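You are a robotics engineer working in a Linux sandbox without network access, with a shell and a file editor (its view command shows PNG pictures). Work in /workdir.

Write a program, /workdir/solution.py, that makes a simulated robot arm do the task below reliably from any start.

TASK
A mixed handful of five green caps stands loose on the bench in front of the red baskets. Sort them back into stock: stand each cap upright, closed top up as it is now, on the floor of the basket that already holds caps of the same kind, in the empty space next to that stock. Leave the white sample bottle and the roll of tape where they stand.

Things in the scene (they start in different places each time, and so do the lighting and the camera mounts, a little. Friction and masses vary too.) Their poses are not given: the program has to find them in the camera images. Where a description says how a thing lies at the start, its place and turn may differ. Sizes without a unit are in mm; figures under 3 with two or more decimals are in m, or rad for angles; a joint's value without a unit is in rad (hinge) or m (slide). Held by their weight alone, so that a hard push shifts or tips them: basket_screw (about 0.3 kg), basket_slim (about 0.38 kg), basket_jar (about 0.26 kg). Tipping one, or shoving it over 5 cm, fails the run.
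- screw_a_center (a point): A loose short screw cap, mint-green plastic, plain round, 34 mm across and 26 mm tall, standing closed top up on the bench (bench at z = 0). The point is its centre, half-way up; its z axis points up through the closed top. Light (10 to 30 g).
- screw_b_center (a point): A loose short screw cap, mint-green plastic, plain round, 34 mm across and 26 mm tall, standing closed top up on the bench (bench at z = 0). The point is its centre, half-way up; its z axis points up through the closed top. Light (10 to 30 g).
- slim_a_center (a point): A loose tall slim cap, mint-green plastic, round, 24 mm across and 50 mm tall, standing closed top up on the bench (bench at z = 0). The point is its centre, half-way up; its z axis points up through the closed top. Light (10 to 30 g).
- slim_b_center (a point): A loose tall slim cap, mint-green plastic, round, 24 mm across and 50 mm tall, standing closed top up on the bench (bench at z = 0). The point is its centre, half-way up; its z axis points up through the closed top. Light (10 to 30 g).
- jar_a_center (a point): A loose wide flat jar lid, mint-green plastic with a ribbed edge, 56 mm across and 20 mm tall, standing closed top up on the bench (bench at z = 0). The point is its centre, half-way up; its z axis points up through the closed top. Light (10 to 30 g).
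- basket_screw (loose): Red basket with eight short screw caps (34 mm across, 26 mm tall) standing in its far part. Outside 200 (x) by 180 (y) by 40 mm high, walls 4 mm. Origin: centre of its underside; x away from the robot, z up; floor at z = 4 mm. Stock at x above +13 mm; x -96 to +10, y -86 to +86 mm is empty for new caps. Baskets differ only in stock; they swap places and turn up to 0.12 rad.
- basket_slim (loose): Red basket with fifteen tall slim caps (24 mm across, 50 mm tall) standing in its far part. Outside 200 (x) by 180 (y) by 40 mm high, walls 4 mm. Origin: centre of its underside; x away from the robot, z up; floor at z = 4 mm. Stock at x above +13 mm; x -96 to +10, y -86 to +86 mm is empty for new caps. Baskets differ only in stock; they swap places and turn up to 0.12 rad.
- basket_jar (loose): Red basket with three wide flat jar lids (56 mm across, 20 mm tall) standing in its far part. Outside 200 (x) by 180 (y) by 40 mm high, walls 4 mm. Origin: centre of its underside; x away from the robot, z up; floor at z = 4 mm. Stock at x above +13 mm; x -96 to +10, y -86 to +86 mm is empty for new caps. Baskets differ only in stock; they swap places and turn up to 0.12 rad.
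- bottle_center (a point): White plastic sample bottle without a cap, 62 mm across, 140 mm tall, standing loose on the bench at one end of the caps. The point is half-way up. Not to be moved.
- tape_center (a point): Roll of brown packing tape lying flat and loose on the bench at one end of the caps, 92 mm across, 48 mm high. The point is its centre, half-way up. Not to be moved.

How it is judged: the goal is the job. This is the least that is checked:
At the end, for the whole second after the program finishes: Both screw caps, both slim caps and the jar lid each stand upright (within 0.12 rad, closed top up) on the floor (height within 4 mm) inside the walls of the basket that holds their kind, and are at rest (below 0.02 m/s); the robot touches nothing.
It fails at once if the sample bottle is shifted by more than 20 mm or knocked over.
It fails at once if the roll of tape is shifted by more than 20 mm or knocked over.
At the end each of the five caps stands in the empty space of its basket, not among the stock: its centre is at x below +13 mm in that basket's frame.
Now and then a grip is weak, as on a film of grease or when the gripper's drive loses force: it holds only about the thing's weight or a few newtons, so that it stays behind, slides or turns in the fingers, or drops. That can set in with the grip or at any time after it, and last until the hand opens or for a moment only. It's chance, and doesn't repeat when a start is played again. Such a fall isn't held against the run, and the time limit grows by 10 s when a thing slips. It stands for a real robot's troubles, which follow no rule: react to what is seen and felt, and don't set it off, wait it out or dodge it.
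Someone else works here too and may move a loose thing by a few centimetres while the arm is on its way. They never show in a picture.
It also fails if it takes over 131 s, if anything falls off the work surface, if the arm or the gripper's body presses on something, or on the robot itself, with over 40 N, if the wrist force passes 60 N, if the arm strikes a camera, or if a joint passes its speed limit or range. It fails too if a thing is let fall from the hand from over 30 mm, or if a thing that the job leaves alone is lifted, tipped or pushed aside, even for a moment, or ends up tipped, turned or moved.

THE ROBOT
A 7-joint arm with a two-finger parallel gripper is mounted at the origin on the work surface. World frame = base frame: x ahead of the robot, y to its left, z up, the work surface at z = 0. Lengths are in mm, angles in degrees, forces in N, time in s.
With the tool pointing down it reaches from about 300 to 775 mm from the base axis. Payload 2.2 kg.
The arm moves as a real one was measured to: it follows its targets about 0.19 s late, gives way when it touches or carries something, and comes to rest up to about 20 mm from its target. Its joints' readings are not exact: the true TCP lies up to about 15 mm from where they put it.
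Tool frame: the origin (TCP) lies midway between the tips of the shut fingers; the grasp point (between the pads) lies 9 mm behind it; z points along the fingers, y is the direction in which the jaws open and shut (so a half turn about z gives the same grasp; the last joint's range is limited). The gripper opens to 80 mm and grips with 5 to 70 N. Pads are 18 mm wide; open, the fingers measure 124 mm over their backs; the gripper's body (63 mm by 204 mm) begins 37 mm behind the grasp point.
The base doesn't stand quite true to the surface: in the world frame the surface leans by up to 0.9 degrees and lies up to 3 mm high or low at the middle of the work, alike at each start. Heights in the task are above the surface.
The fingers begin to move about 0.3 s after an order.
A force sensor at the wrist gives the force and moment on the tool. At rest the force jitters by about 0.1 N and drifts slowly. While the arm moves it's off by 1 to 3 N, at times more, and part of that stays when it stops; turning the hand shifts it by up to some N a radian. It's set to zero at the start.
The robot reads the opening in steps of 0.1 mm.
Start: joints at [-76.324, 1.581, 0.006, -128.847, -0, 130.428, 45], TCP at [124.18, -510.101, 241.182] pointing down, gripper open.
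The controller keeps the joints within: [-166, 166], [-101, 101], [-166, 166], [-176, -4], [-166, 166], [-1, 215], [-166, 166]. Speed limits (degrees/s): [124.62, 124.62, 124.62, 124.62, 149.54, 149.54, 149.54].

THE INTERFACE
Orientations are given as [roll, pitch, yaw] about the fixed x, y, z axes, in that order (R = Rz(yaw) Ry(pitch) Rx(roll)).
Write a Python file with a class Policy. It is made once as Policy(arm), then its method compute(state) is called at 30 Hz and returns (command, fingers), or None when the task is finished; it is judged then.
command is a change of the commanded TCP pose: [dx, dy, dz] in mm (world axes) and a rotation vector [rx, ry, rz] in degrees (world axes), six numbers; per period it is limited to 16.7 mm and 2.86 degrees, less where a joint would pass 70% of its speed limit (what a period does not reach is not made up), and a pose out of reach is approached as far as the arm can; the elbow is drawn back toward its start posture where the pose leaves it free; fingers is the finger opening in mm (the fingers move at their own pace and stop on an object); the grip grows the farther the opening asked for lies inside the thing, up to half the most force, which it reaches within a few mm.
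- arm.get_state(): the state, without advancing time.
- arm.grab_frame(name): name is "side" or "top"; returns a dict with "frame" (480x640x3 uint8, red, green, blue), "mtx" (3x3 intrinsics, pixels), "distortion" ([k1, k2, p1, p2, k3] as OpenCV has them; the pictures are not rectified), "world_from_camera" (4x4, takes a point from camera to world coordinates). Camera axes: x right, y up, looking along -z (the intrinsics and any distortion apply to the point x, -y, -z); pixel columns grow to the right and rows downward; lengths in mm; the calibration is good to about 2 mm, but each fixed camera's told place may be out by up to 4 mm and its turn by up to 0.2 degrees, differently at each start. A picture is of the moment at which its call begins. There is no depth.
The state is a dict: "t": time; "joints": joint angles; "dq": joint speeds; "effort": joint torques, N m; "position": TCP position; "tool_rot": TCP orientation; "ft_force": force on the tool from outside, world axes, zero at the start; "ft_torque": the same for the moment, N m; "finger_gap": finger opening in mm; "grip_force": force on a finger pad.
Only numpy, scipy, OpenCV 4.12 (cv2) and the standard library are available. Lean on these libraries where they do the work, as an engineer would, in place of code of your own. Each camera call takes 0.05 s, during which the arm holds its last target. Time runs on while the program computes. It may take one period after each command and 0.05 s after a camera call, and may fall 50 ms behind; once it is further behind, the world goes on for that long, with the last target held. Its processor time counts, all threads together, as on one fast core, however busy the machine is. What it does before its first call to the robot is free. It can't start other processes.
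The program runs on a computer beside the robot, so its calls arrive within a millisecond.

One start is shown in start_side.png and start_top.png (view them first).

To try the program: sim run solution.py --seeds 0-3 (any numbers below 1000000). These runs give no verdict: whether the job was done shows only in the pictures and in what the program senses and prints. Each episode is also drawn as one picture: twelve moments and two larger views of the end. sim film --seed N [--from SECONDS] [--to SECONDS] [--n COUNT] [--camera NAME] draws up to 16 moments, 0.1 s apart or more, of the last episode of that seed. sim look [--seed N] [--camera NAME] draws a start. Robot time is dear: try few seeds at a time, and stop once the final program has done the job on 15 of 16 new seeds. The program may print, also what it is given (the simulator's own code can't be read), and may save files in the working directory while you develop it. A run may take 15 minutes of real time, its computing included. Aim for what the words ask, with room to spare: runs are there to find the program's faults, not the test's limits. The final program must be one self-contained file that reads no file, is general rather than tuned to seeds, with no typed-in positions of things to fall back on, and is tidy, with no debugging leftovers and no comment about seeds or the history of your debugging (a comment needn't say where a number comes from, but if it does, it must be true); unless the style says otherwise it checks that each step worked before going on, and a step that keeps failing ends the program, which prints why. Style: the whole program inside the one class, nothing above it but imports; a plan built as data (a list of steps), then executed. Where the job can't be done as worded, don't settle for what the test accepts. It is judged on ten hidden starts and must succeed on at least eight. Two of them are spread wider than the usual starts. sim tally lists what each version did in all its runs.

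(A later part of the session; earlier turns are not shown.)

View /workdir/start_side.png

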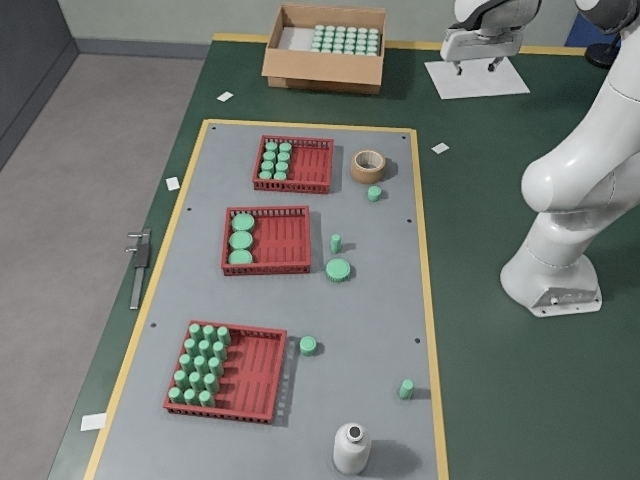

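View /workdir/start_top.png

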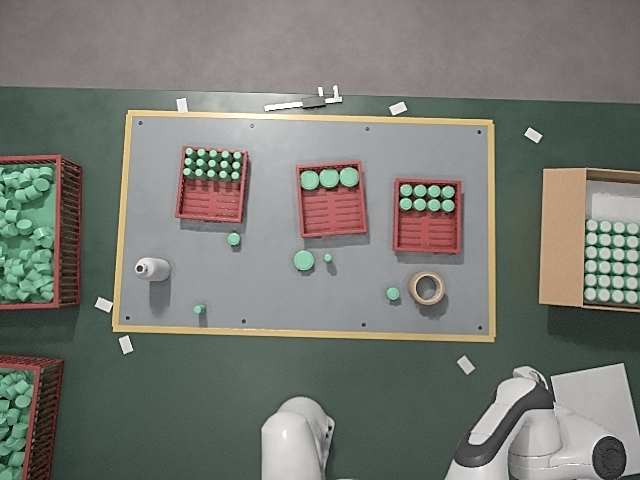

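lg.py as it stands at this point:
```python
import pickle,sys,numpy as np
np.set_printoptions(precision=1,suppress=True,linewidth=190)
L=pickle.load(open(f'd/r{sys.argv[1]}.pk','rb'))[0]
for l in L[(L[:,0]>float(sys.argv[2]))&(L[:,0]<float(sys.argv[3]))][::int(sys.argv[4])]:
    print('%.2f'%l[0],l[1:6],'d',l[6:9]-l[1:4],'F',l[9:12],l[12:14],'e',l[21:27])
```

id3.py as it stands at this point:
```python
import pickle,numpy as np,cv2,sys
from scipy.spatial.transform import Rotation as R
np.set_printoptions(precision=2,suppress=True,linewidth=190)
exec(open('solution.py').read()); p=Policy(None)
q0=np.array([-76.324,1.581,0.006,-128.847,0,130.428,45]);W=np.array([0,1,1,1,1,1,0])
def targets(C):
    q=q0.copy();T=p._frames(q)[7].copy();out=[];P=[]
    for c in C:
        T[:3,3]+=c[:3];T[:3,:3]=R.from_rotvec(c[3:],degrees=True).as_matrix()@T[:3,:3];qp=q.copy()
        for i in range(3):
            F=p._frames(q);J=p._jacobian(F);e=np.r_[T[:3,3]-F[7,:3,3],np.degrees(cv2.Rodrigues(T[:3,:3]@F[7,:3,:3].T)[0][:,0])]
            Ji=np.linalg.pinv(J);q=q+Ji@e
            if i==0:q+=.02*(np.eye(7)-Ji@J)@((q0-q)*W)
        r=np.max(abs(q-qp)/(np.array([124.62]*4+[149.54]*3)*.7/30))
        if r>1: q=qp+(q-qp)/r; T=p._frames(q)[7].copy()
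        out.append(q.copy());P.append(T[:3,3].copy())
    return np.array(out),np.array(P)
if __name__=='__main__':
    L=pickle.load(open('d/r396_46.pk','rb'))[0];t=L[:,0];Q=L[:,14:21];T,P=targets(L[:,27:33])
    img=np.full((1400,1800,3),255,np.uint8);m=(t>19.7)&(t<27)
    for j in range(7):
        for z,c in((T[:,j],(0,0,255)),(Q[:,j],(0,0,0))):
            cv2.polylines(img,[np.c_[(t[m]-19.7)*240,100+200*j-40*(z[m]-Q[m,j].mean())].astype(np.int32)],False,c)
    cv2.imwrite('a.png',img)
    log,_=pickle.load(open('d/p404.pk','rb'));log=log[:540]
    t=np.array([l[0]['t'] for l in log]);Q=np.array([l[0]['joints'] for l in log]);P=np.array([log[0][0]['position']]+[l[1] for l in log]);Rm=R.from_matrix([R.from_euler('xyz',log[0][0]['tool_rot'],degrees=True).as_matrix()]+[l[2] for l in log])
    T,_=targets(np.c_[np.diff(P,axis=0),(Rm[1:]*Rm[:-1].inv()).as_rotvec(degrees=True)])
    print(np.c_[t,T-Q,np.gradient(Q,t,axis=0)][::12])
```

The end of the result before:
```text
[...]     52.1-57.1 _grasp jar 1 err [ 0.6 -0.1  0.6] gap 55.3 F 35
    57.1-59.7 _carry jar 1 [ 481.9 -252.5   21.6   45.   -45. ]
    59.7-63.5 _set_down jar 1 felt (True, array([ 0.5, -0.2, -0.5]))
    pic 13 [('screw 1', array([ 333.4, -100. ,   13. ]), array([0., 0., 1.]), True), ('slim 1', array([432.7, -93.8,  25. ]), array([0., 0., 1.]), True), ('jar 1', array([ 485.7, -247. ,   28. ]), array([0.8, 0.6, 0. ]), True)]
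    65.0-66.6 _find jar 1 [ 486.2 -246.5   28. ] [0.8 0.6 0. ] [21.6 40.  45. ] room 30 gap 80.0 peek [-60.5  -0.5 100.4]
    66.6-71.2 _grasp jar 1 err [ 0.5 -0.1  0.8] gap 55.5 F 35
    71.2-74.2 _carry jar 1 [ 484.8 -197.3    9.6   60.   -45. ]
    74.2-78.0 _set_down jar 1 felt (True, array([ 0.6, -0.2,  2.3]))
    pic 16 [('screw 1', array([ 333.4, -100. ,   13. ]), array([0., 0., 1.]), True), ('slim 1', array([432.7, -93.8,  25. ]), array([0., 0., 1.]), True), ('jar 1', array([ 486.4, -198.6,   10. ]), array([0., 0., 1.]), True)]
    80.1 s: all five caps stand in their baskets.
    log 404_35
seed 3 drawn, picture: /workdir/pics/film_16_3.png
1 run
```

```bash
cd /workdir; cat > crop.py <<'E'
import pickle,sys,numpy as np,cv2
exec(open('solution.py').read());p=Policy(None)
L,S=pickle.load(open(f'd/r{sys.argv[1]}.pk','rb'))[:2]
rows=[]
for i in eval(sys.argv[2]):
    V,st,cur,caps=S[i][:4];print(i,st['t'],cur);row=[]
    for c in caps:
      if c['name'] in sys.argv[3]:
        for n in('top','side'):
            u=p._project(V[n],c['centre']).round().astype(int)
            row.append(cv2.resize(cv2.copyMakeBorder(V[n]['frame'][:,:,::-1],25,25,25,25,0)[u[1]:u[1]+50,u[0]:u[0]+50],None,fx=6,fy=6,interpolation=cv2.INTER_CUBIC))
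    rows.append(np.hstack(row))
cv2.imwrite('a.png',np.vstack(rows))
E
cp d/r404_35.pk d/rexp1.pk; python3 crop.py exp1 "[2,10,13,16]" "screw 1 slim 1 jar 1"; python3 lg.py exp1 23.5 33.3 5;python3 lg.py exp1 49 51 2
```

View /workdir/a.png

```text
2 6.6667 _calibrate
10 45.2667 _find
13 64.95 _set_down
16 79.4083 _set_down
23.53 [488.2  17.7  62.6   2.2  42.4] d [6.8 3.4 2.1] F [-1.2  0.1  0.7] [33.5 25.8] e [-2.1  0.1 -2.8 -0.   0.5 -0.1]
23.70 [478.1  10.   62.6   6.9  36.7] d [14.6  8.5 -0.1] F [-1.8 -0.2  0.6] [33.5 25.8] e [-1.8  1.2  0.1  0.3  0.9 -0.5]
23.87 [463.   -1.4  62.6  14.   28.2] d [26.1 14.5 -8.8] F [-0.9  1.3 -0.2] [33.5 25.8] e [-3.   0.8  3.   0.1  0.8 -0.6]
24.03 [447.3 -13.4  62.6  21.3  19.4] d [ 34.6  17.3 -11.2] F [-0.3  1.1 -0.2] [33.5 25.8] e [-3.  -0.1  3.  -0.1  0.5 -0.4]
24.20 [431.5 -25.3  62.6  28.7  10.6] d [36.1 18.3 -7.2] F [-1.4  0.  -0.1] [33.5 25.8] e [-3.  -1.1  3.  -0.5  0.1 -0. ]
24.37 [415.8 -37.2  62.6  36.    1.8] d [32.3 17.  -2.8] F [-1.9 -1.  -0.1] [33.5 25.8] e [-3.   0.2  2.8 -0.8  0.1 -0.1]
24.53 [400.  -49.2  62.6  43.4  -7.1] d [25.7 15.6 -0.1] F [-3.6 -1.1  0.2] [33.5 25.8] e [-3.   1.6  0.1 -0.7 -0.3 -0.2]
24.70 [384.2 -61.1  62.6  50.7 -15.9] d [21.  20.8  1.8] F [-2.2 -2.9  0.2] [33.5 25.8] e [ 1.7 -3.  -1.8 -0.  -1.   1. ]
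24.87 [368.5 -73.   62.6  58.1 -24.7] d [26.  29.5  3.7] F [-2.8 -1.   0.1] [33.5 25.8] e [-3. -3. -3.  1. -1.  1.]
25.03 [352.7 -85.   62.6  65.4 -33.5] d [35.3 37.2  4.5] F [-2.  -0.2  0.2] [33.5 25.8] e [-3. -3. -3.  1. -1.  1.]
25.20 [340.3 -94.4  62.6  71.2 -40.5] d [37.5 38.   2.5] F [-2.9 -0.3  0.2] [33.5 25.8] e [-3.  -3.  -2.5  1.  -1.   1. ]
25.37 [333.6 -99.5  62.6  74.4 -44.2] d [30.2 35.5  0.6] F [-2.7 -1.  -0.2] [33.5 25.8] e [-3.  -3.  -0.6  1.  -1.   1. ]
25.53 [ 332.2 -100.5   62.3   75.   -45. ] d [22.8 25.6  2.2] F [-2.7 -2.2 -0.7] [33.5 25.8] e [-3.  -3.  -1.9  1.  -1.   1. ]
25.70 [ 332.2 -100.5   60.5   75.   -45. ] d [19.4 18.8  4.9] F [-3.2 -2.7 -0.4] [33.5 25.8] e [-3.  -3.  -2.8  1.  -1.   1. ]
25.87 [ 332.2 -100.5   58.7   75.   -45. ] d [18.8 19.8  4.4] F [-2.9 -2.  -0.6] [33.5 25.8] e [-3.  -3.  -1.8  1.  -1.   1. ]
26.03 [ 332.2 -100.5   57.7   75.   -45. ] d [18.2 20.7  2.2] F [-3.1 -1.5 -1. ] [33.5 25.8] e [-3.  -3.  -0.3  1.  -1.   1. ]
26.30 [ 332.2 -100.5   57.7   75.   -45. ] d [17.  19.2 -0.2] F [-2.9 -1.4 -1. ] [33.5 25.8] e [-3.  -3.   0.2  1.  -1.   1. ]
26.47 [ 332.2 -100.5   57.7   75.   -45. ] d [16.7 18.5 -0.1] F [-2.7 -1.2 -0.7] [33.5 25.8] e [-3.  -3.   0.1  1.  -1.   1. ]
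26.63 [ 332.2 -100.5   57.7   75.   -45. ] d [16.  18.1 -0. ] F [-2.8 -1.3 -0.9] [33.5 25.8] e [-3. -3.  0.  1. -1.  1.]
26.80 [ 332.2 -100.5   57.7   75.   -45. ] d [15.  17.3  0. ] F [-2.7 -1.6 -0.9] [33.5 25.8] e [-3. -3. -0.  1. -1.  1.]
26.97 [ 332.2 -100.5   57.7   75.   -45. ] d [14.1 16.5  0.1] F [-2.7 -1.4 -0.9] [33.5 25.8] e [-3.  -3.  -0.1  1.  -1.   1. ]
27.13 [ 332.2 -100.5   57.7   75.   -45. ] d [13.1 15.7  0.2] F [-3.1 -1.7 -0.8] [33.5 25.8] e [-3.  -3.  -0.2  1.  -1.   1. ]
27.30 [ 332.2 -100.5   57.7   75.   -45. ] d [12.  14.6  0.2] F [-3.3 -1.4 -1.2] [33.5 25.8] e [-3.  -3.  -0.2  1.  -1.   1. ]
27.47 [ 332.2 -100.5   57.7   75.   -45. ] d [11.  13.6  0.1] F [-2.8 -1.4 -1.4] [33.5 25.8] e [-3.  -3.  -0.1  1.  -1.   1. ]
27.63 [ 332.2 -100.5   57.7   75.   -45. ] d [ 9.9 12.6  0. ] F [-2.6 -1.7 -1.3] [33.5 25.8] e [-3. -3. -0.  1. -1.  1.]
27.80 [ 332.2 -100.5   57.7   75.   -45. ] d [ 8.9 11.6  0. ] F [-3.  -1.8 -0.9] [33.5 25.8] e [-3. -3. -0.  1. -1.  1.]
27.97 [ 332.2 -100.5   57.7   75.   -45. ] d [ 7.9 10.6  0. ] F [-2.6 -1.9 -0.8] [33.5 25.8] e [-3. -3. -0.  1. -1.  1.]
28.23 [ 332.2 -100.5   57.7   75.   -45. ] d [ 6.4  8.9 -0. ] F [-2.9 -2.  -1.3] [33.5 25.8] e [-3. -3.  0.  1. -1.  1.]
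28.40 [ 332.2 -100.5   57.7   75.   -45. ] d [ 5.9  8.4 -0. ] F [-2.5 -1.5 -0.9] [33.5 25.8] e [-3. -3.  0.  1. -1.  1.]
28.57 [ 332.2 -100.5   57.7   75.   -45. ] d [5.1 7.8 0.1] F [-2.6 -1.4 -1.1] [33.5 25.8] e [-3.  -3.  -0.1  1.  -1.   1. ]
28.73 [ 332.2 -100.5   57.7   75.   -45. ] d [4.1 6.7 0.1] F [-2.7 -1.6 -1. ] [33.5 25.8] e [-3.  -3.  -0.1  1.  -1.   1. ]
28.90 [ 332.2 -100.5   57.7   75.   -45. ] d [3.2 5.6 0. ] F [-2.6 -1.3 -1.1] [33.5 25.8] e [-3. -3. -0.  1. -1.  1.]
29.07 [ 332.2 -100.5   57.7   75.   -45. ] d [ 2.3  4.6 -0. ] F [-2.7 -1.7 -1. ] [33.5 25.8] e [-2.3 -3.   0.   1.  -1.   1. ]
29.23 [ 332.2 -100.5   57.7   75.   -45. ] d [1.6 3.7 0. ] F [-3.1 -1.6 -1. ] [33.5 25.8] e [-1.6 -3.  -0.   1.  -1.   1. ]
29.40 [ 332.2 -100.5   57.7   75.   -45. ] d [1.3 2.7 0.1] F [-2.8 -1.3 -0.4] [33.5 25.8] e [-1.3 -2.7 -0.1  1.  -1.   1. ]
29.57 [ 332.2 -100.5   57.5   75.   -45. ] d [1.  1.8 0.3] F [-2.6 -1.3 -0.9] [33.5 25.8] e [-1.  -1.8 -0.1  1.  -1.   1. ]
29.73 [ 332.2 -100.5   53.5   75.   -45. ] d [0.7 1.2 4.1] F [-2.6 -1.3 -0.8] [33.5 25.8] e [-0.7 -1.2  0.1  1.  -1.   1. ]
29.90 [ 332.2 -100.5   45.1   75.   -45. ] d [ 0.   0.5 10.7] F [-2.3 -2.2 -0.5] [33.5 25.8] e [-0.  -0.5  0.   1.  -1.   1. ]
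30.07 [ 332.2 -100.5   36.8   75.   -45. ] d [ 0.1  1.3 14. ] F [-2.9 -1.6 -0.7] [33.5 25.8] e [-0.1 -1.3 -1.7  1.  -1.   1. ]
30.23 [ 332.2 -100.5   32.8   75.   -45. ] d [0.  1.8 9.4] F [-3.2 -1.6 -0.4] [33.5 25.8] e [-0.  -1.8 -2.1  1.  -1.   1. ]
30.40 [ 332.2 -100.5   29.3   75.   -45. ] d [-0.6  0.5  4.6] F [-3.3 -2.3 -0.8] [33.5 25.8] e [ 0.6 -0.5  0.1  1.  -1.   1. ]
30.57 [ 332.2 -100.5   25.1   75.   -45. ] d [-0.3 -0.7  3.7] F [-2.7 -2.  -1.2] [33.5 25.8] e [ 0.3  0.7  2.3  1.  -1.   1. ]
30.73 [ 332.2 -100.5   21.    75.   -45. ] d [ 0.3 -0.3  5.1] F [-2.5 -1.8 -0.5] [33.5 25.8] e [-0.3  0.3  1.   1.  -1.   1. ]
30.90 [ 332.2 -100.5   16.8   75.   -45. ] d [0.3 0.2 6.3] F [-2.7 -1.7 -0.8] [33.5 25.8] e [-0.3 -0.2 -0.3  1.  -1.   1. ]
31.07 [ 332.2 -100.5   12.6   75.   -45. ] d [-0.1  0.   6.3] F [-2.4 -1.8 -1. ] [33.5 25.8] e [ 0.1 -0.  -0.3  1.  -1.   1. ]
31.23 [ 332.2 -100.5    8.5   75.   -45. ] d [-0.2 -0.2  5.8] F [-3.2 -1.6 -0.9] [33.5 25.8] e [ 0.2  0.2  0.2  1.  -1.   1. ]
31.40 [ 332.2 -100.5    8.1   75.   -45. ] d [-0.  -0.1  1.8] F [-2.9 -1.3 -1. ] [33.5 25.8] e [ 0.   0.1  0.4  1.  -0.7  1. ]
31.57 [ 332.2 -100.5    8.1   75.   -45. ] d [ 0.7 -0.  -0. ] F [-2.9 -1.8  0.2] [33.5 25.8] e [-0.7  0.   0.   1.  -0.4  1. ]
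31.73 [ 332.2 -100.5    8.1   75.   -45. ] d [ 1.  -0.1 -0. ] F [-2.8 -2.  -0.4] [33.5 25.8] e [-1.   0.1  0.   1.  -0.3  1. ]
31.90 [ 332.2 -100.5    8.1   75.   -45. ] d [ 0.8 -0.1 -0. ] F [-2.7 -1.6 -0.7] [33.5 25.8] e [-0.8  0.1  0.   1.  -0.2  1. ]
32.07 [ 332.2 -100.5    8.1   75.   -45. ] d [ 0.2 -0.  -0.2] F [-2.7 -1.5 -1. ] [46.  0.] e [-0.2  0.   0.   1.  -0.2  0.7]
32.23 [ 332.2 -100.5    8.1   75.   -45. ] d [ 0.1 -0.  -0.5] F [-2.8 -1.6 -1.2] [49.9  0. ] e [-0.1  0.   0.   1.  -0.1  0.5]
32.40 [ 332.2 -100.5   11.6   75.   -45. ] d [ 0.2 -0.  -4. ] F [-3.1 -1.9 -1.2] [50.  0.] e [-0.2  0.   0.5  1.  -0.1  0.4]
32.57 [ 332.2 -100.5   23.5   75.   -45. ] d [ -0.2   0.4 -14.6] F [-2.9 -2.  -1.5] [50.  0.] e [ 0.2 -0.4  0.1  1.  -0.   0.2]
32.73 [ 332.2 -100.5   44.1   75.   -45. ] d [  1.1   0.  -27.9] F [-2.7 -1.6 -1.5] [50.  0.] e [-1.1 -0.   1.   0.6 -0.   0.1]
32.90 [ 332.2 -100.5   64.6   75.   -45. ] d [  3.1  -0.8 -32. ] F [-2.6 -2.2 -1.6] [50.  0.] e [-3.   0.8  1.4  0.1 -0.   0.1]
33.07 [ 332.2 -100.5   76.6   75.   -45. ] d [  3.9  -1.1 -21.1] F [-2.8 -2.1 -0.5] [50.  0.] e [-3.   1.1  1.1  0.1  0.1  0. ]
33.23 [ 333.  -100.6   79.9   75.1  -45. ] d [ 1.6  0.2 -5. ] F [-2.6 -1.9 -0.6] [50.  0.] e [-2.4 -0.1 -2.6  0.6  0.2  0. ]
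49.02 [ 448.9 -316.3    9.6   60.    45. ] d [ 0.2 -0.8  0.1] F [-2.8 -1.   0.4] [67.6  0. ] e [-0.2  0.8 -0.   0.2 -0.2 -0.1]
49.09 [ 448.9 -316.3    9.6   60.    45. ] d [ 0.3 -0.8  0.1] F [-2.9 -1.1  0.5] [60.9  0. ] e [-0.3  0.8 -0.   0.2 -0.1 -0.1]
49.16 [ 448.9 -316.3    9.6   60.    45. ] d [ 0.4 -0.7  0. ] F [-2.7 -1.1  0.4] [55.3 35. ] e [-0.4  0.7 -0.   0.1 -0.1 -0.1]
49.23 [ 448.9 -316.3    9.6   60.    45. ] d [ 0.4 -0.7  0. ] F [-2.8 -1.2  0.8] [55.3 35. ] e [-0.4  0.7 -0.   0.1 -0.1 -0.1]
49.29 [ 448.9 -316.3   11.3   60.    45. ] d [ 0.4 -0.7 -1.7] F [-2.8 -1.3  1. ] [55.3 35. ] e [-0.4  0.7 -0.   0.1 -0.1 -0.1]
49.36 [ 448.9 -316.3   15.3   60.    45. ] d [ 0.4 -0.7 -5.7] F [-3. -1.  1.] [55.8  6.2] e [-0.4  0.7  0.   0.1 -0.1 -0.1]
49.42 [ 448.9 -316.3   21.6   60.    45. ] d [  0.4  -0.6 -12. ] F [-2.8 -1.1  0.6] [56.   0.8] e [-0.4  0.6  0.   0.1 -0.1 -0. ]
49.49 [ 448.9 -316.3   29.6   60.    45. ] d [  0.7  -0.5 -19.4] F [-3.  -1.  -0.1] [56.   0.7] e [-0.7  0.5 -0.1  0.1  0.   0.1]
49.56 [ 448.9 -316.3   37.5   60.    45. ] d [  1.3  -0.4 -25.4] F [-2.8 -1.4 -0.1] [56.   0.6] e [-1.3  0.4  0.6  0.   0.2  0.2]
49.62 [ 448.9 -316.3   45.5   60.    45. ] d [  1.9  -0.7 -29.2] F [-2.9 -1.2 -0.5] [56.   0.7] e [-1.9  0.7  1.3  0.   0.2  0.2]
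49.69 [ 448.9 -316.3   53.5   60.    45. ] d [  2.5  -1.2 -30.9] F [-3.3 -1.1 -0. ] [55.8  0.6] e [-2.5  1.2  2.2  0.1  0.1  0.2]
49.76 [ 448.9 -316.3   56.9   60.    45. ] d [  3.   -1.8 -26.3] F [-2.4 -2.1 -0.4] [50.3  0. ] e [-3.   1.8  0.   0.2  0.1  0.2]
49.83 [ 448.9 -316.3   56.9   60.    45. ] d [  3.3  -2.2 -17.2] F [-2.3 -1.8 -0.4] [47.8  0. ] e [-3.   2.2  0.   0.2  0.1  0.1]
49.89 [ 448.9 -316.3   56.9   60.    45. ] d [ 3.6 -1.9 -8.4] F [-3.  -2.4  1.1] [47.2  0. ] e [-3.   1.9  0.   0.1  0.2  0.1]
49.96 [ 448.9 -316.3   56.9   60.    45. ] d [ 3.7 -0.9 -2.1] F [-2.3 -2.2  0.3] [47.  0.] e [-3.   0.9  0.  -0.1  0.6 -0. ]
50.02 [ 448.9 -316.3   56.9   60.    45. ] d [2.7 0.2 1.7] F [-3.  -1.2  1.2] [47.  0.] e [-2.7 -0.2 -0.  -0.3  0.7 -0. ]
50.09 [ 448.9 -316.3   56.9   60.    45. ] d [1.1 1.  3.2] F [-3.  -1.1  0.8] [48.2  0. ] e [-1.1 -1.  -0.  -0.5  0.8  0. ]
50.16 [ 448.9 -316.3   56.9   60.    45. ] d [-1.   1.3  3.4] F [-2.9 -1.3  0.6] [53.1  0. ] e [ 1.  -1.3 -0.  -0.5  0.5  0.1]
50.23 [ 448.9 -316.3   56.9   60.    45. ] d [-2.5  1.5  3.2] F [-3.4 -1.2  0.4] [59.5  0. ] e [ 2.5 -1.5 -0.  -0.4  0.2  0.2]
50.29 [ 448.9 -316.3   57.7   60.    45. ] d [-2.9  1.7  2.4] F [-2.9 -1.4  0.4] [66.  0.] e [ 2.9 -1.7 -3.  -0.4  0.1  0.3]
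50.36 [ 448.9 -316.3   59.6   60.    45. ] d [-2.8  2.   0.3] F [-3.1 -0.9  0.6] [72.7  0. ] e [ 2.8 -2.  -3.  -0.4  0.1  0.2]
50.42 [ 448.9 -316.3   61.7   60.    45. ] d [-2.4  2.  -2.3] F [-2.7 -1.4  0.6] [78.  0.] e [ 2.4 -2.  -2.5 -0.4  0.   0.2]
50.49 [ 448.9 -316.3   63.9   60.    45. ] d [-2.   2.  -4.7] F [-2.7 -1.3 -0. ] [79.5  0. ] e [ 2.  -2.  -2.1 -0.3  0.   0.2]
50.56 [ 448.9 -316.3   66.1   60.    45. ] d [-1.5  1.8 -6.4] F [-3.1 -1.   0.7] [79.9  0. ] e [ 1.5 -1.8 -1.3 -0.3  0.1  0.1]
50.62 [ 448.9 -316.3   68.2   60.    45. ] d [-0.9  1.2 -7.8] F [-2.6 -1.2  0.6] [80.  0.] e [ 0.9 -1.2  0.  -0.2  0.1  0.1]
50.69 [ 448.9 -316.3   70.4   60.    45. ] d [-0.7  0.6 -9. ] F [-2.7 -1.1  0. ] [80.  0.] e [ 0.7 -0.6  1.2 -0.1  0.   0.1]
50.76 [ 448.9 -316.3   71.7   60.    45. ] d [-0.7  0.2 -9.2] F [-3.1 -1.2  0.1] [80.  0.] e [ 0.7 -0.2  2.2 -0.  -0.   0. ]
50.83 [ 448.1 -316.    72.4   60.    44.8] d [ 0.1 -0.3 -8.1] F [-2.9 -1.4 -0.2] [80.  0.] e [ 0.6  0.   2.6  0.  -0.1  0.1]
50.89 [ 444.4 -314.7   74.5   60.    44. ] d [ 4.2 -1.8 -7.9] F [-3.5 -1.   0. ] [80.  0.] e [ 0.2  0.2  2.4  0.1 -0.1  0.1]
50.96 [ 437.7 -312.2   78.3   60.    42.6] d [11.8 -4.4 -9.2] F [-2.7 -1.3  0.8] [80.  0.] e [-0.6  0.3  1.9  0.   0.  -0. ]
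```

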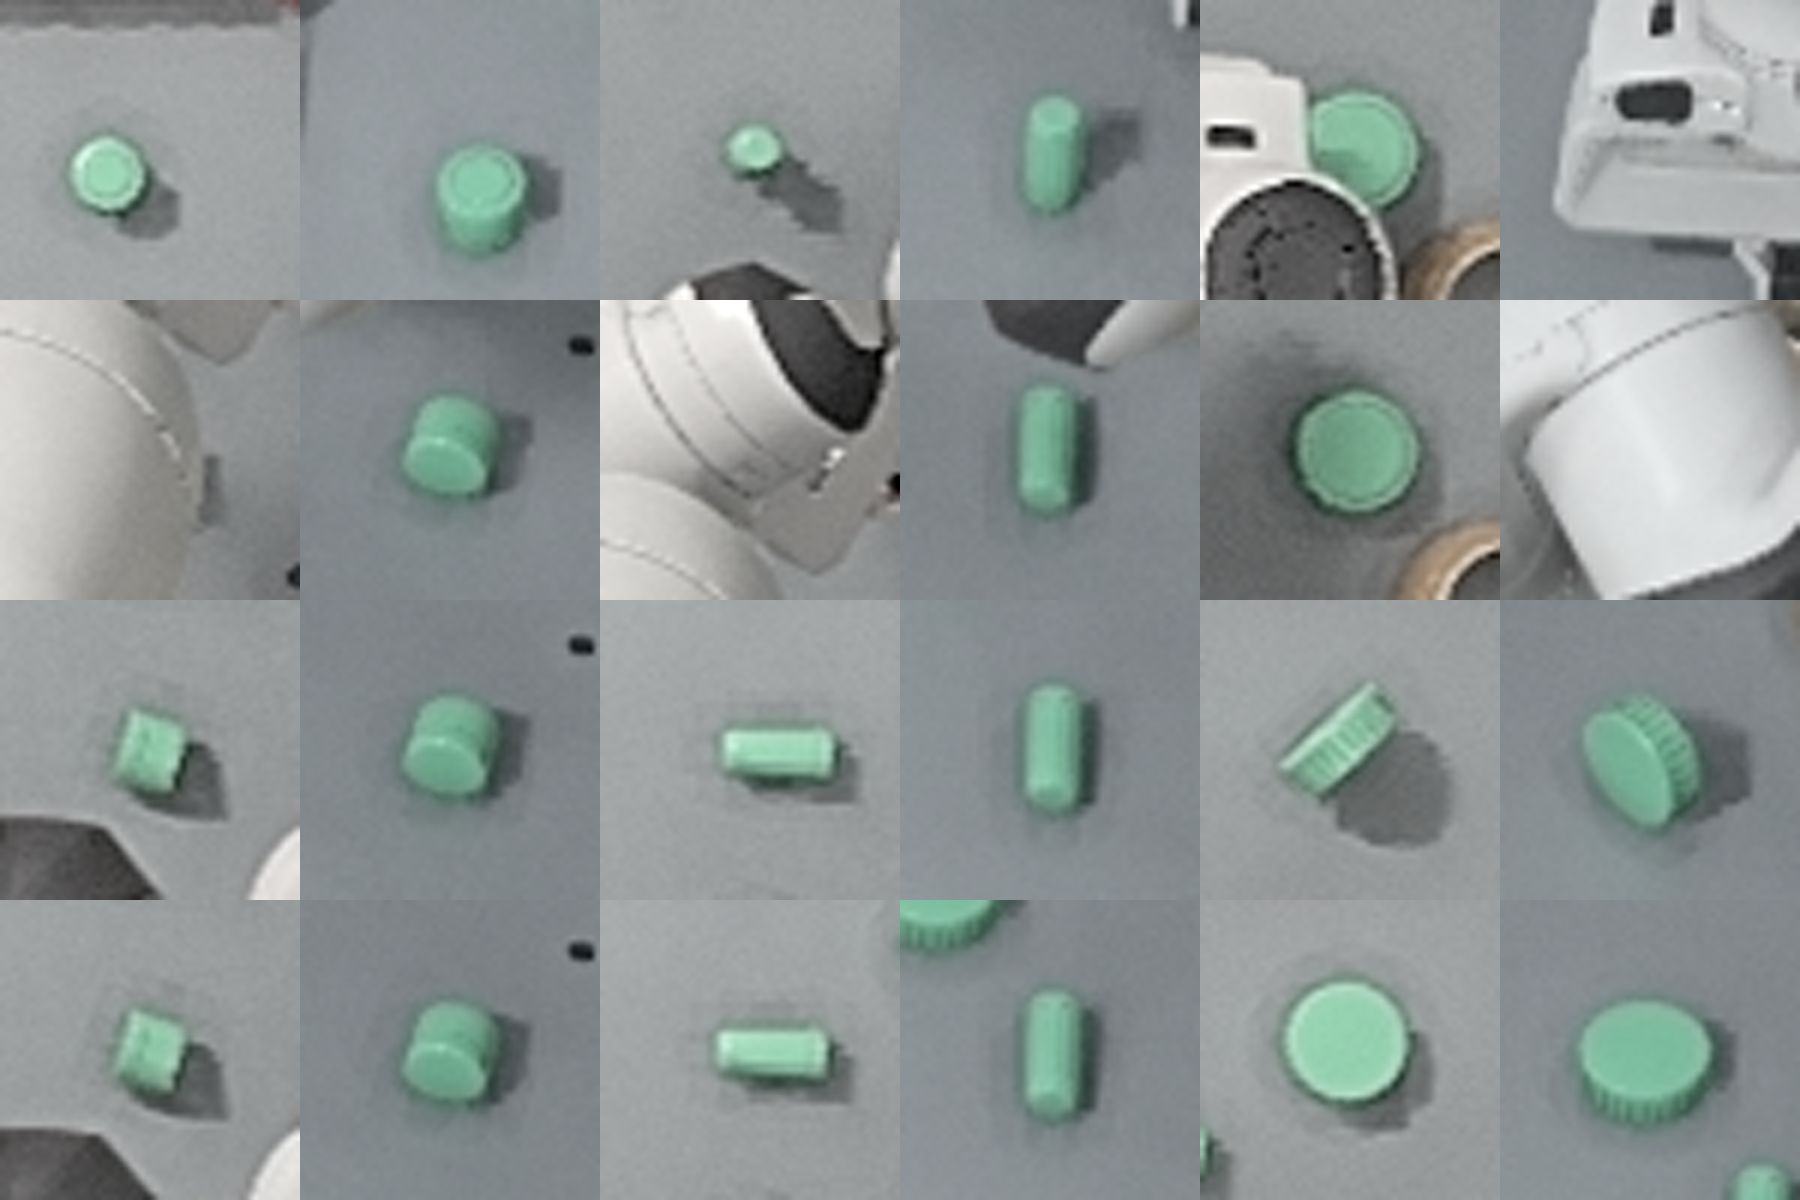

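```bash
cd /workdir; cat > crop2.py <<'E'
import pickle,sys,numpy as np,cv2
exec(open('solution.py').read());p=Policy(None)
L,S=pickle.load(open(f'd/rexp1.pk','rb'))[:2]
S2=pickle.load(open(f'd/r396_46.pk','rb'))[1]
def cr(S,i,name):
    V,st,cur,caps=S[i][:4];c=[c for c in caps if c['name']==name][0];row=[]
    for n in('top','side'):
        u=p._project(V[n],c['centre']).round().astype(int)
        g=cv2.cvtColor(V[n]['frame'],cv2.COLOR_RGB2GRAY)[u[1]-16:u[1]+16,u[0]-16:u[0]+16].astype(float)
        row.append(cv2.resize(np.clip((g-np.median(g[10:22,10:22]))*3+140,0,255).astype(np.uint8),None,fx=10,fy=10,interpolation=cv2.INTER_CUBIC))
    return np.hstack(row)
rows=[[(S,16,'slim 1'),(S,16,'screw 1'),(S,16,'jar 1')],[(S,16,'slim 2'),(S,16,'screw 2'),(S,13,'jar 1')],[(S2,-1,'slim 1'),(S2,-1,'screw 1'),(S2,-1,'jar 1')],[(S2,2,'slim 1'),(S2,2,'screw 1'),(S2,2,'jar 1')]]
cv2.imwrite('a.png',np.vstack([np.hstack([cr(*a) for a in r]) for r in rows]))
E
python3 crop2.py
```

View /workdir/a.png

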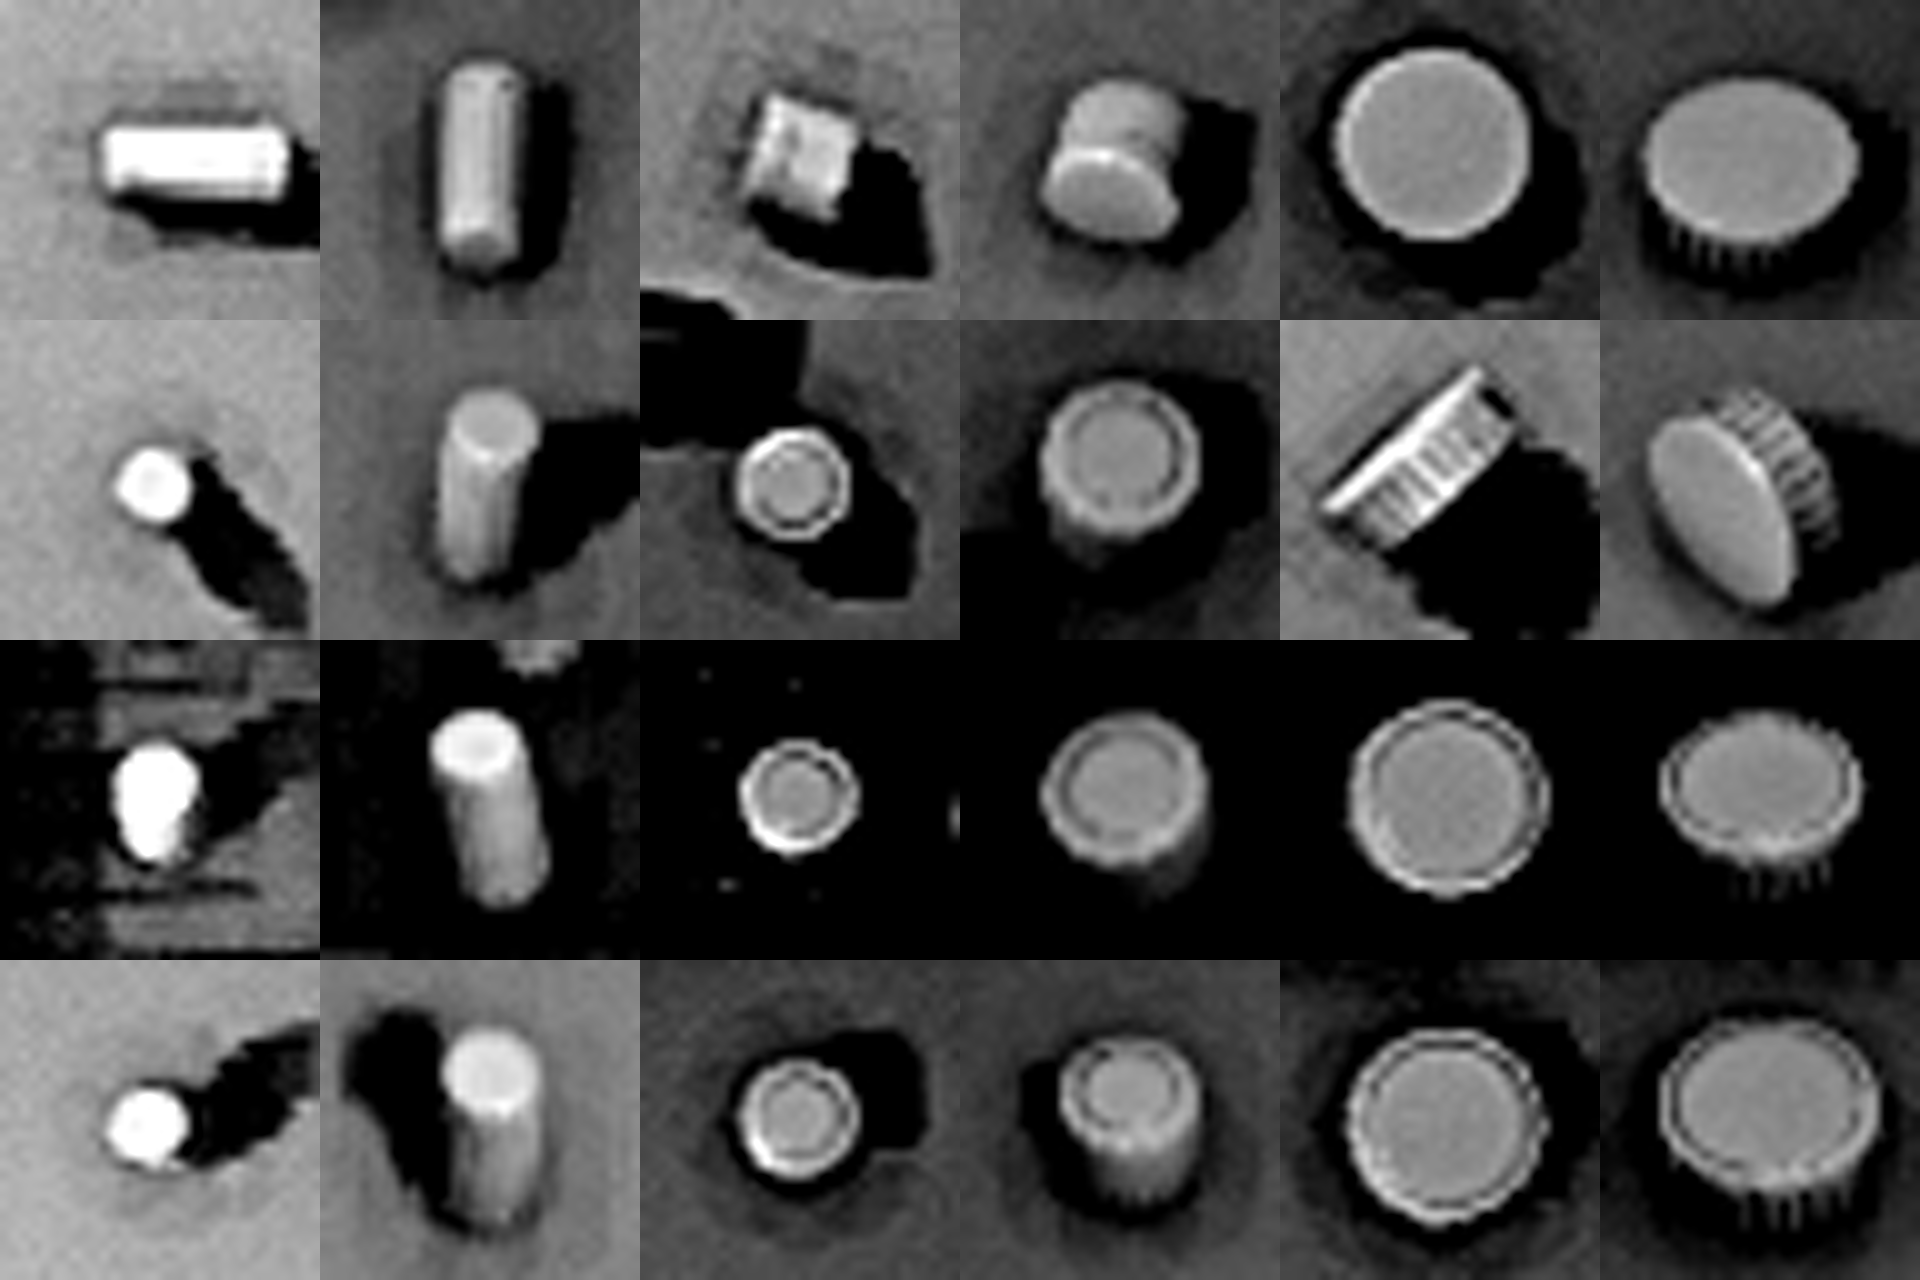

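```bash
cd /workdir; cat > rp.py <<'E'
import pickle,sys,numpy as np,cv2,time
np.set_printoptions(precision=1,suppress=True,linewidth=190)
exec(open('solution.py').read())
class Arm:
    def grab_frame(s,n): return s.F[n]
def load(k,i):
    L,S,mat,wb,fix=pickle.load(open(f'd/r{k}.pk','rb'))
    p=Policy(Arm());p.mat,p.white_balance,p.camera_fix=mat,wb,fix
    p.baskets=S[-1][4];p.arm.F=S[1][0];p._take_pictures();p._cap_signal()
    p.arm.F,p.state,cur,p.caps,p.baskets,p.bottle,p.tape,_=S[i];p._take_pictures();p._cap_signal();p.rest_joints=S[0][1]['joints']
    return p
E
cat > t2.py <<'E'
from rp import *
for k,i in(('exp1',16),('exp1',13),('396_46',-1),('396_46',2),('382_49',2),('381_36',2)):
    p=load(k,i);print(k,i)
    for c in p.caps:
        V=p._clear_views(c['centre'],p._arm_spheres(p.state['joints']),p._obstacles([]))
        if not V: continue
        out=[]
        for n in p.KINDS:
            a=p._fit_cap(V,n,p.UP,c['centre'][:2],(20,4,1))
            b=max([p._fit_cap(V,n,np.r_[p._turn([1,0],h),0],c['centre'][:2],(12,3,1)) for h in range(0,180,10)],key=lambda f:f['score'])
            out.append('%s %.1f/%.1f'%(n,a['score'],b['score']))
            if n==c['kind']: best=a if a['score']>b['score'] else b
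        print('  ',c['name'],len(V),out,best['axis'],best['centre'])
        if c['kind']!='slim':
          K=p.KINDS[c['kind']]
          for v in V:
           for sg in(1,-1):
            ax=best['axis']*sg;cen=best['centre']+ax*K.height/2;ray=v['pose'][:3,3]-cen;cs=ray@ax/np.linalg.norm(ray)
            if cs<.3: continue
            pr=[]
            for r in np.arange(K.radius-10,K.radius-1,1.):
                pts=p._cylinder(cen,r,0,ax)[None,:20];pr.append(p._sample(v['dark'],p._project(v,pts)).mean())
            print('       ',round(cs,2),np.array(pr)-pr[0])
E
python3 t2.py
```

```text
exp1 16
   screw 1 2 ['screw 30.7/30.5', 'slim 23.3/16.5', 'jar 9.9/14.2'] [0. 0. 1.] [333.6 -99.9  13. ]
        1.0 [ 0.  -0.2  0.   1.3  3.4  7.9 15.5 24.2 34.8]
        0.76 [ 0.   0.3  1.3  3.2  5.6  8.1 11.4 15.8 19.9]
   screw 2 2 ['screw 32.7/30.1', 'slim 25.8/18.1', 'jar 10.0/16.1'] [0. 0. 1.] [439.3 217.3  13. ]
        0.98 [ 0.   1.6  4.9 10.1 12.5 10.9  5.5  1.4  9.6]
        0.89 [ 0.   0.7  3.4  8.4 11.7  9.8  6.   5.6 12.1]
   slim 1 2 ['screw 21.1/23.4', 'slim 28.8/30.8', 'jar 13.4/25.9'] [0. 1. 0.] [ 433.  -105.9   12. ]
   slim 2 2 ['screw 15.9/18.5', 'slim 28.1/16.3', 'jar 8.1/15.8'] [0. 0. 1.] [409.5 107.6  25. ]
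   jar 1 2 ['screw 19.8/18.6', 'slim 18.4/19.9', 'jar 34.1/23.5'] [0. 0. 1.] [ 485.9 -198.3   10. ]
        0.99 [ 0.  -0.3 -0.8 -1.4 -2.2 -3.1 -2.9  0.2  8.1]
        0.73 [ 0.   0.2  0.4  0.6  0.9  1.6  2.9  5.1 10.2]
exp1 13
   screw 1 1 ['screw 30.9/31.1', 'slim 21.2/18.9', 'jar 11.7/18.4'] [0.2 1.  0. ] [333.9 -98.5  17. ]
        0.64 [ 0.   0.1  0.2  0.3  0.6  2.1  4.2  7.6 11.9]
   screw 2 2 ['screw 32.6/30.1', 'slim 25.6/18.1', 'jar 9.8/16.0'] [0. 0. 1.] [439.6 217.3  13. ]
        0.98 [ 0.   1.6  4.8  9.7 12.3 10.7  5.5  1.4 10. ]
        0.89 [ 0.   0.6  2.9  7.8 11.5  9.8  6.   5.4 12.1]
   slim 1 2 ['screw 21.2/23.2', 'slim 29.0/31.1', 'jar 13.4/26.0'] [0. 1. 0.] [ 433.  -106.1   12. ]
   slim 2 2 ['screw 16.0/18.6', 'slim 28.5/16.4', 'jar 8.1/16.1'] [0. 0. 1.] [409.5 107.6  25. ]
   jar 1 2 ['screw 19.6/21.1', 'slim 21.5/23.2', 'jar 16.1/29.8'] [0.8 0.6 0. ] [ 485.9 -247.    28. ]
        0.43 [0.  0.4 0.6 0.9 1.2 1.6 2.4 3.8 5.8]
396_46 -1
   screw 1 2 ['screw 29.4/27.1', 'slim 22.2/15.5', 'jar 9.8/15.1'] [0. 0. 1.] [654.7 226.2  17. ]
        0.95 [ 0.   1.7  5.9 10.5 12.5 10.1  6.1  5.8 14.8]
        0.88 [ 0.   2.   5.5 10.1 12.9 12.6 12.2 15.9 25.1]
   screw 2 2 ['screw 29.9/27.4', 'slim 22.9/15.9', 'jar 10.2/15.6'] [0. 0. 1.] [647.4 166.3  17. ]
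        0.96 [ 0.   2.4  6.6 10.4 11.5  9.   5.4  7.6 16.7]
        0.86 [ 0.   0.9  4.3  9.1 12.2 11.   9.3 12.5 23.2]
   slim 1 2 ['screw 19.0/19.8', 'slim 26.2/17.3', 'jar 8.7/15.9'] [0. 0. 1.] [676.9   2.5  29. ]
   slim 2 2 ['screw 19.1/20.0', 'slim 27.2/18.4', 'jar 9.1/16.0'] [0. 0. 1.] [678.5 -66.9  29. ]
   jar 1 2 ['screw 17.1/16.4', 'slim 15.9/18.2', 'jar 29.7/22.4'] [0. 0. 1.] [ 573.7 -297.1   14. ]
        0.97 [ 0.   1.   3.7  8.4 12.2 14.6 14.1 14.3 18.7]
        0.69 [ 0.   1.1  3.7  7.5 11.4 13.9 15.3 17.1 23.4]
396_46 2
   screw 1 2 ['screw 33.2/30.0', 'slim 25.1/18.4', 'jar 10.5/16.9'] [0. 0. 1.] [543.3 -23.2  13. ]
        0.99 [ 0.   2.2  5.8  9.7 11.9 10.1  6.8  6.8 13. ]
        0.8 [ 0.   1.3  5.  10.3 14.  13.8 11.7 11.9 17.4]
   slim 1 2 ['screw 15.8/19.0', 'slim 27.4/16.0', 'jar 8.4/15.6'] [0. 0. 1.] [435.9 207.4  25. ]
   slim 2 1 ['screw 18.5/21.2', 'slim 24.9/15.8', 'jar 7.7/15.3'] [0. 0. 1.] [477.5 369.4  25. ]
   jar 1 2 ['screw 18.9/18.1', 'slim 18.3/19.7', 'jar 34.4/24.9'] [0. 0. 1.] [ 564.6 -128.8   10. ]
        0.99 [ 0.   0.4  2.5  7.3 11.9 14.2 12.2 10.2 13.1]
        0.75 [ 0.   0.7  2.6  6.8 12.4 16.4 15.4 14.1 17.5]
382_49 2
   screw 1 2 ['screw 24.6/23.8', 'slim 21.1/14.8', 'jar 7.3/12.5'] [0. 0. 1.] [369.3 261.5  13. ]
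        0.97 [ 0.   2.8  7.  10.6 10.8  8.   4.8  6.  15.6]
        0.92 [ 0.   2.1  6.6 11.2 13.4 13.  11.5 11.  16.3]
   screw 2 2 ['screw 19.5/18.7', 'slim 16.9/12.1', 'jar 6.3/10.0'] [0. 0. 1.] [ 489.5 -155.7   13. ]
        0.99 [ 0.   2.4  5.9  8.5  9.3  8.1  6.4  8.8 16.1]
        0.76 [ 0.   1.7  4.   6.2  6.   4.2  2.8  5.7 11.7]
   slim 1 2 ['screw 9.1/10.9', 'slim 16.8/11.8', 'jar 4.8/12.0'] [0. 0. 1.] [516.9 -48.8  25. ]
   slim 2 2 ['screw 9.0/9.8', 'slim 16.8/11.1', 'jar 4.2/11.0'] [0. 0. 1.] [513.    3.1  25. ]
   jar 1 2 ['screw 15.2/13.5', 'slim 14.0/14.4', 'jar 25.2/19.5'] [0. 0. 1.] [410.4 163.1  10. ]
        0.99 [ 0.   0.9  3.2  7.5 11.8 13.8 12.7 11.4 15.3]
        0.89 [ 0.  -0.1  0.7  4.2 10.1 13.9 12.3  9.6 13.3]
381_36 2
   screw 1 1 ['screw 25.9/23.8', 'slim 23.7/14.2', 'jar 7.9/14.0'] [0. 0. 1.] [ 458.6 -314.8   13. ]
        0.97 [ 0.   3.8  9.1 13.3 15.  13.6 11.9 12.7 16.9]
   screw 2 2 ['screw 30.6/28.9', 'slim 25.2/16.5', 'jar 9.1/15.3'] [0. 0. 1.] [566.5 334.5  13. ]
        0.95 [ 0.   2.4  5.3  6.8  6.   1.8 -1.8 -4.   4.9]
        0.93 [ 0.   0.9  3.7  9.3 14.2 12.4  7.7  7.5 14.4]
   slim 1 2 ['screw 18.9/20.0', 'slim 30.1/18.5', 'jar 9.1/16.8'] [0. 0. 1.] [506.   27.2  25. ]
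   slim 2 2 ['screw 17.3/19.3', 'slim 28.7/16.9', 'jar 8.8/15.8'] [0. 0. 1.] [474.5 114.2  25. ]
```

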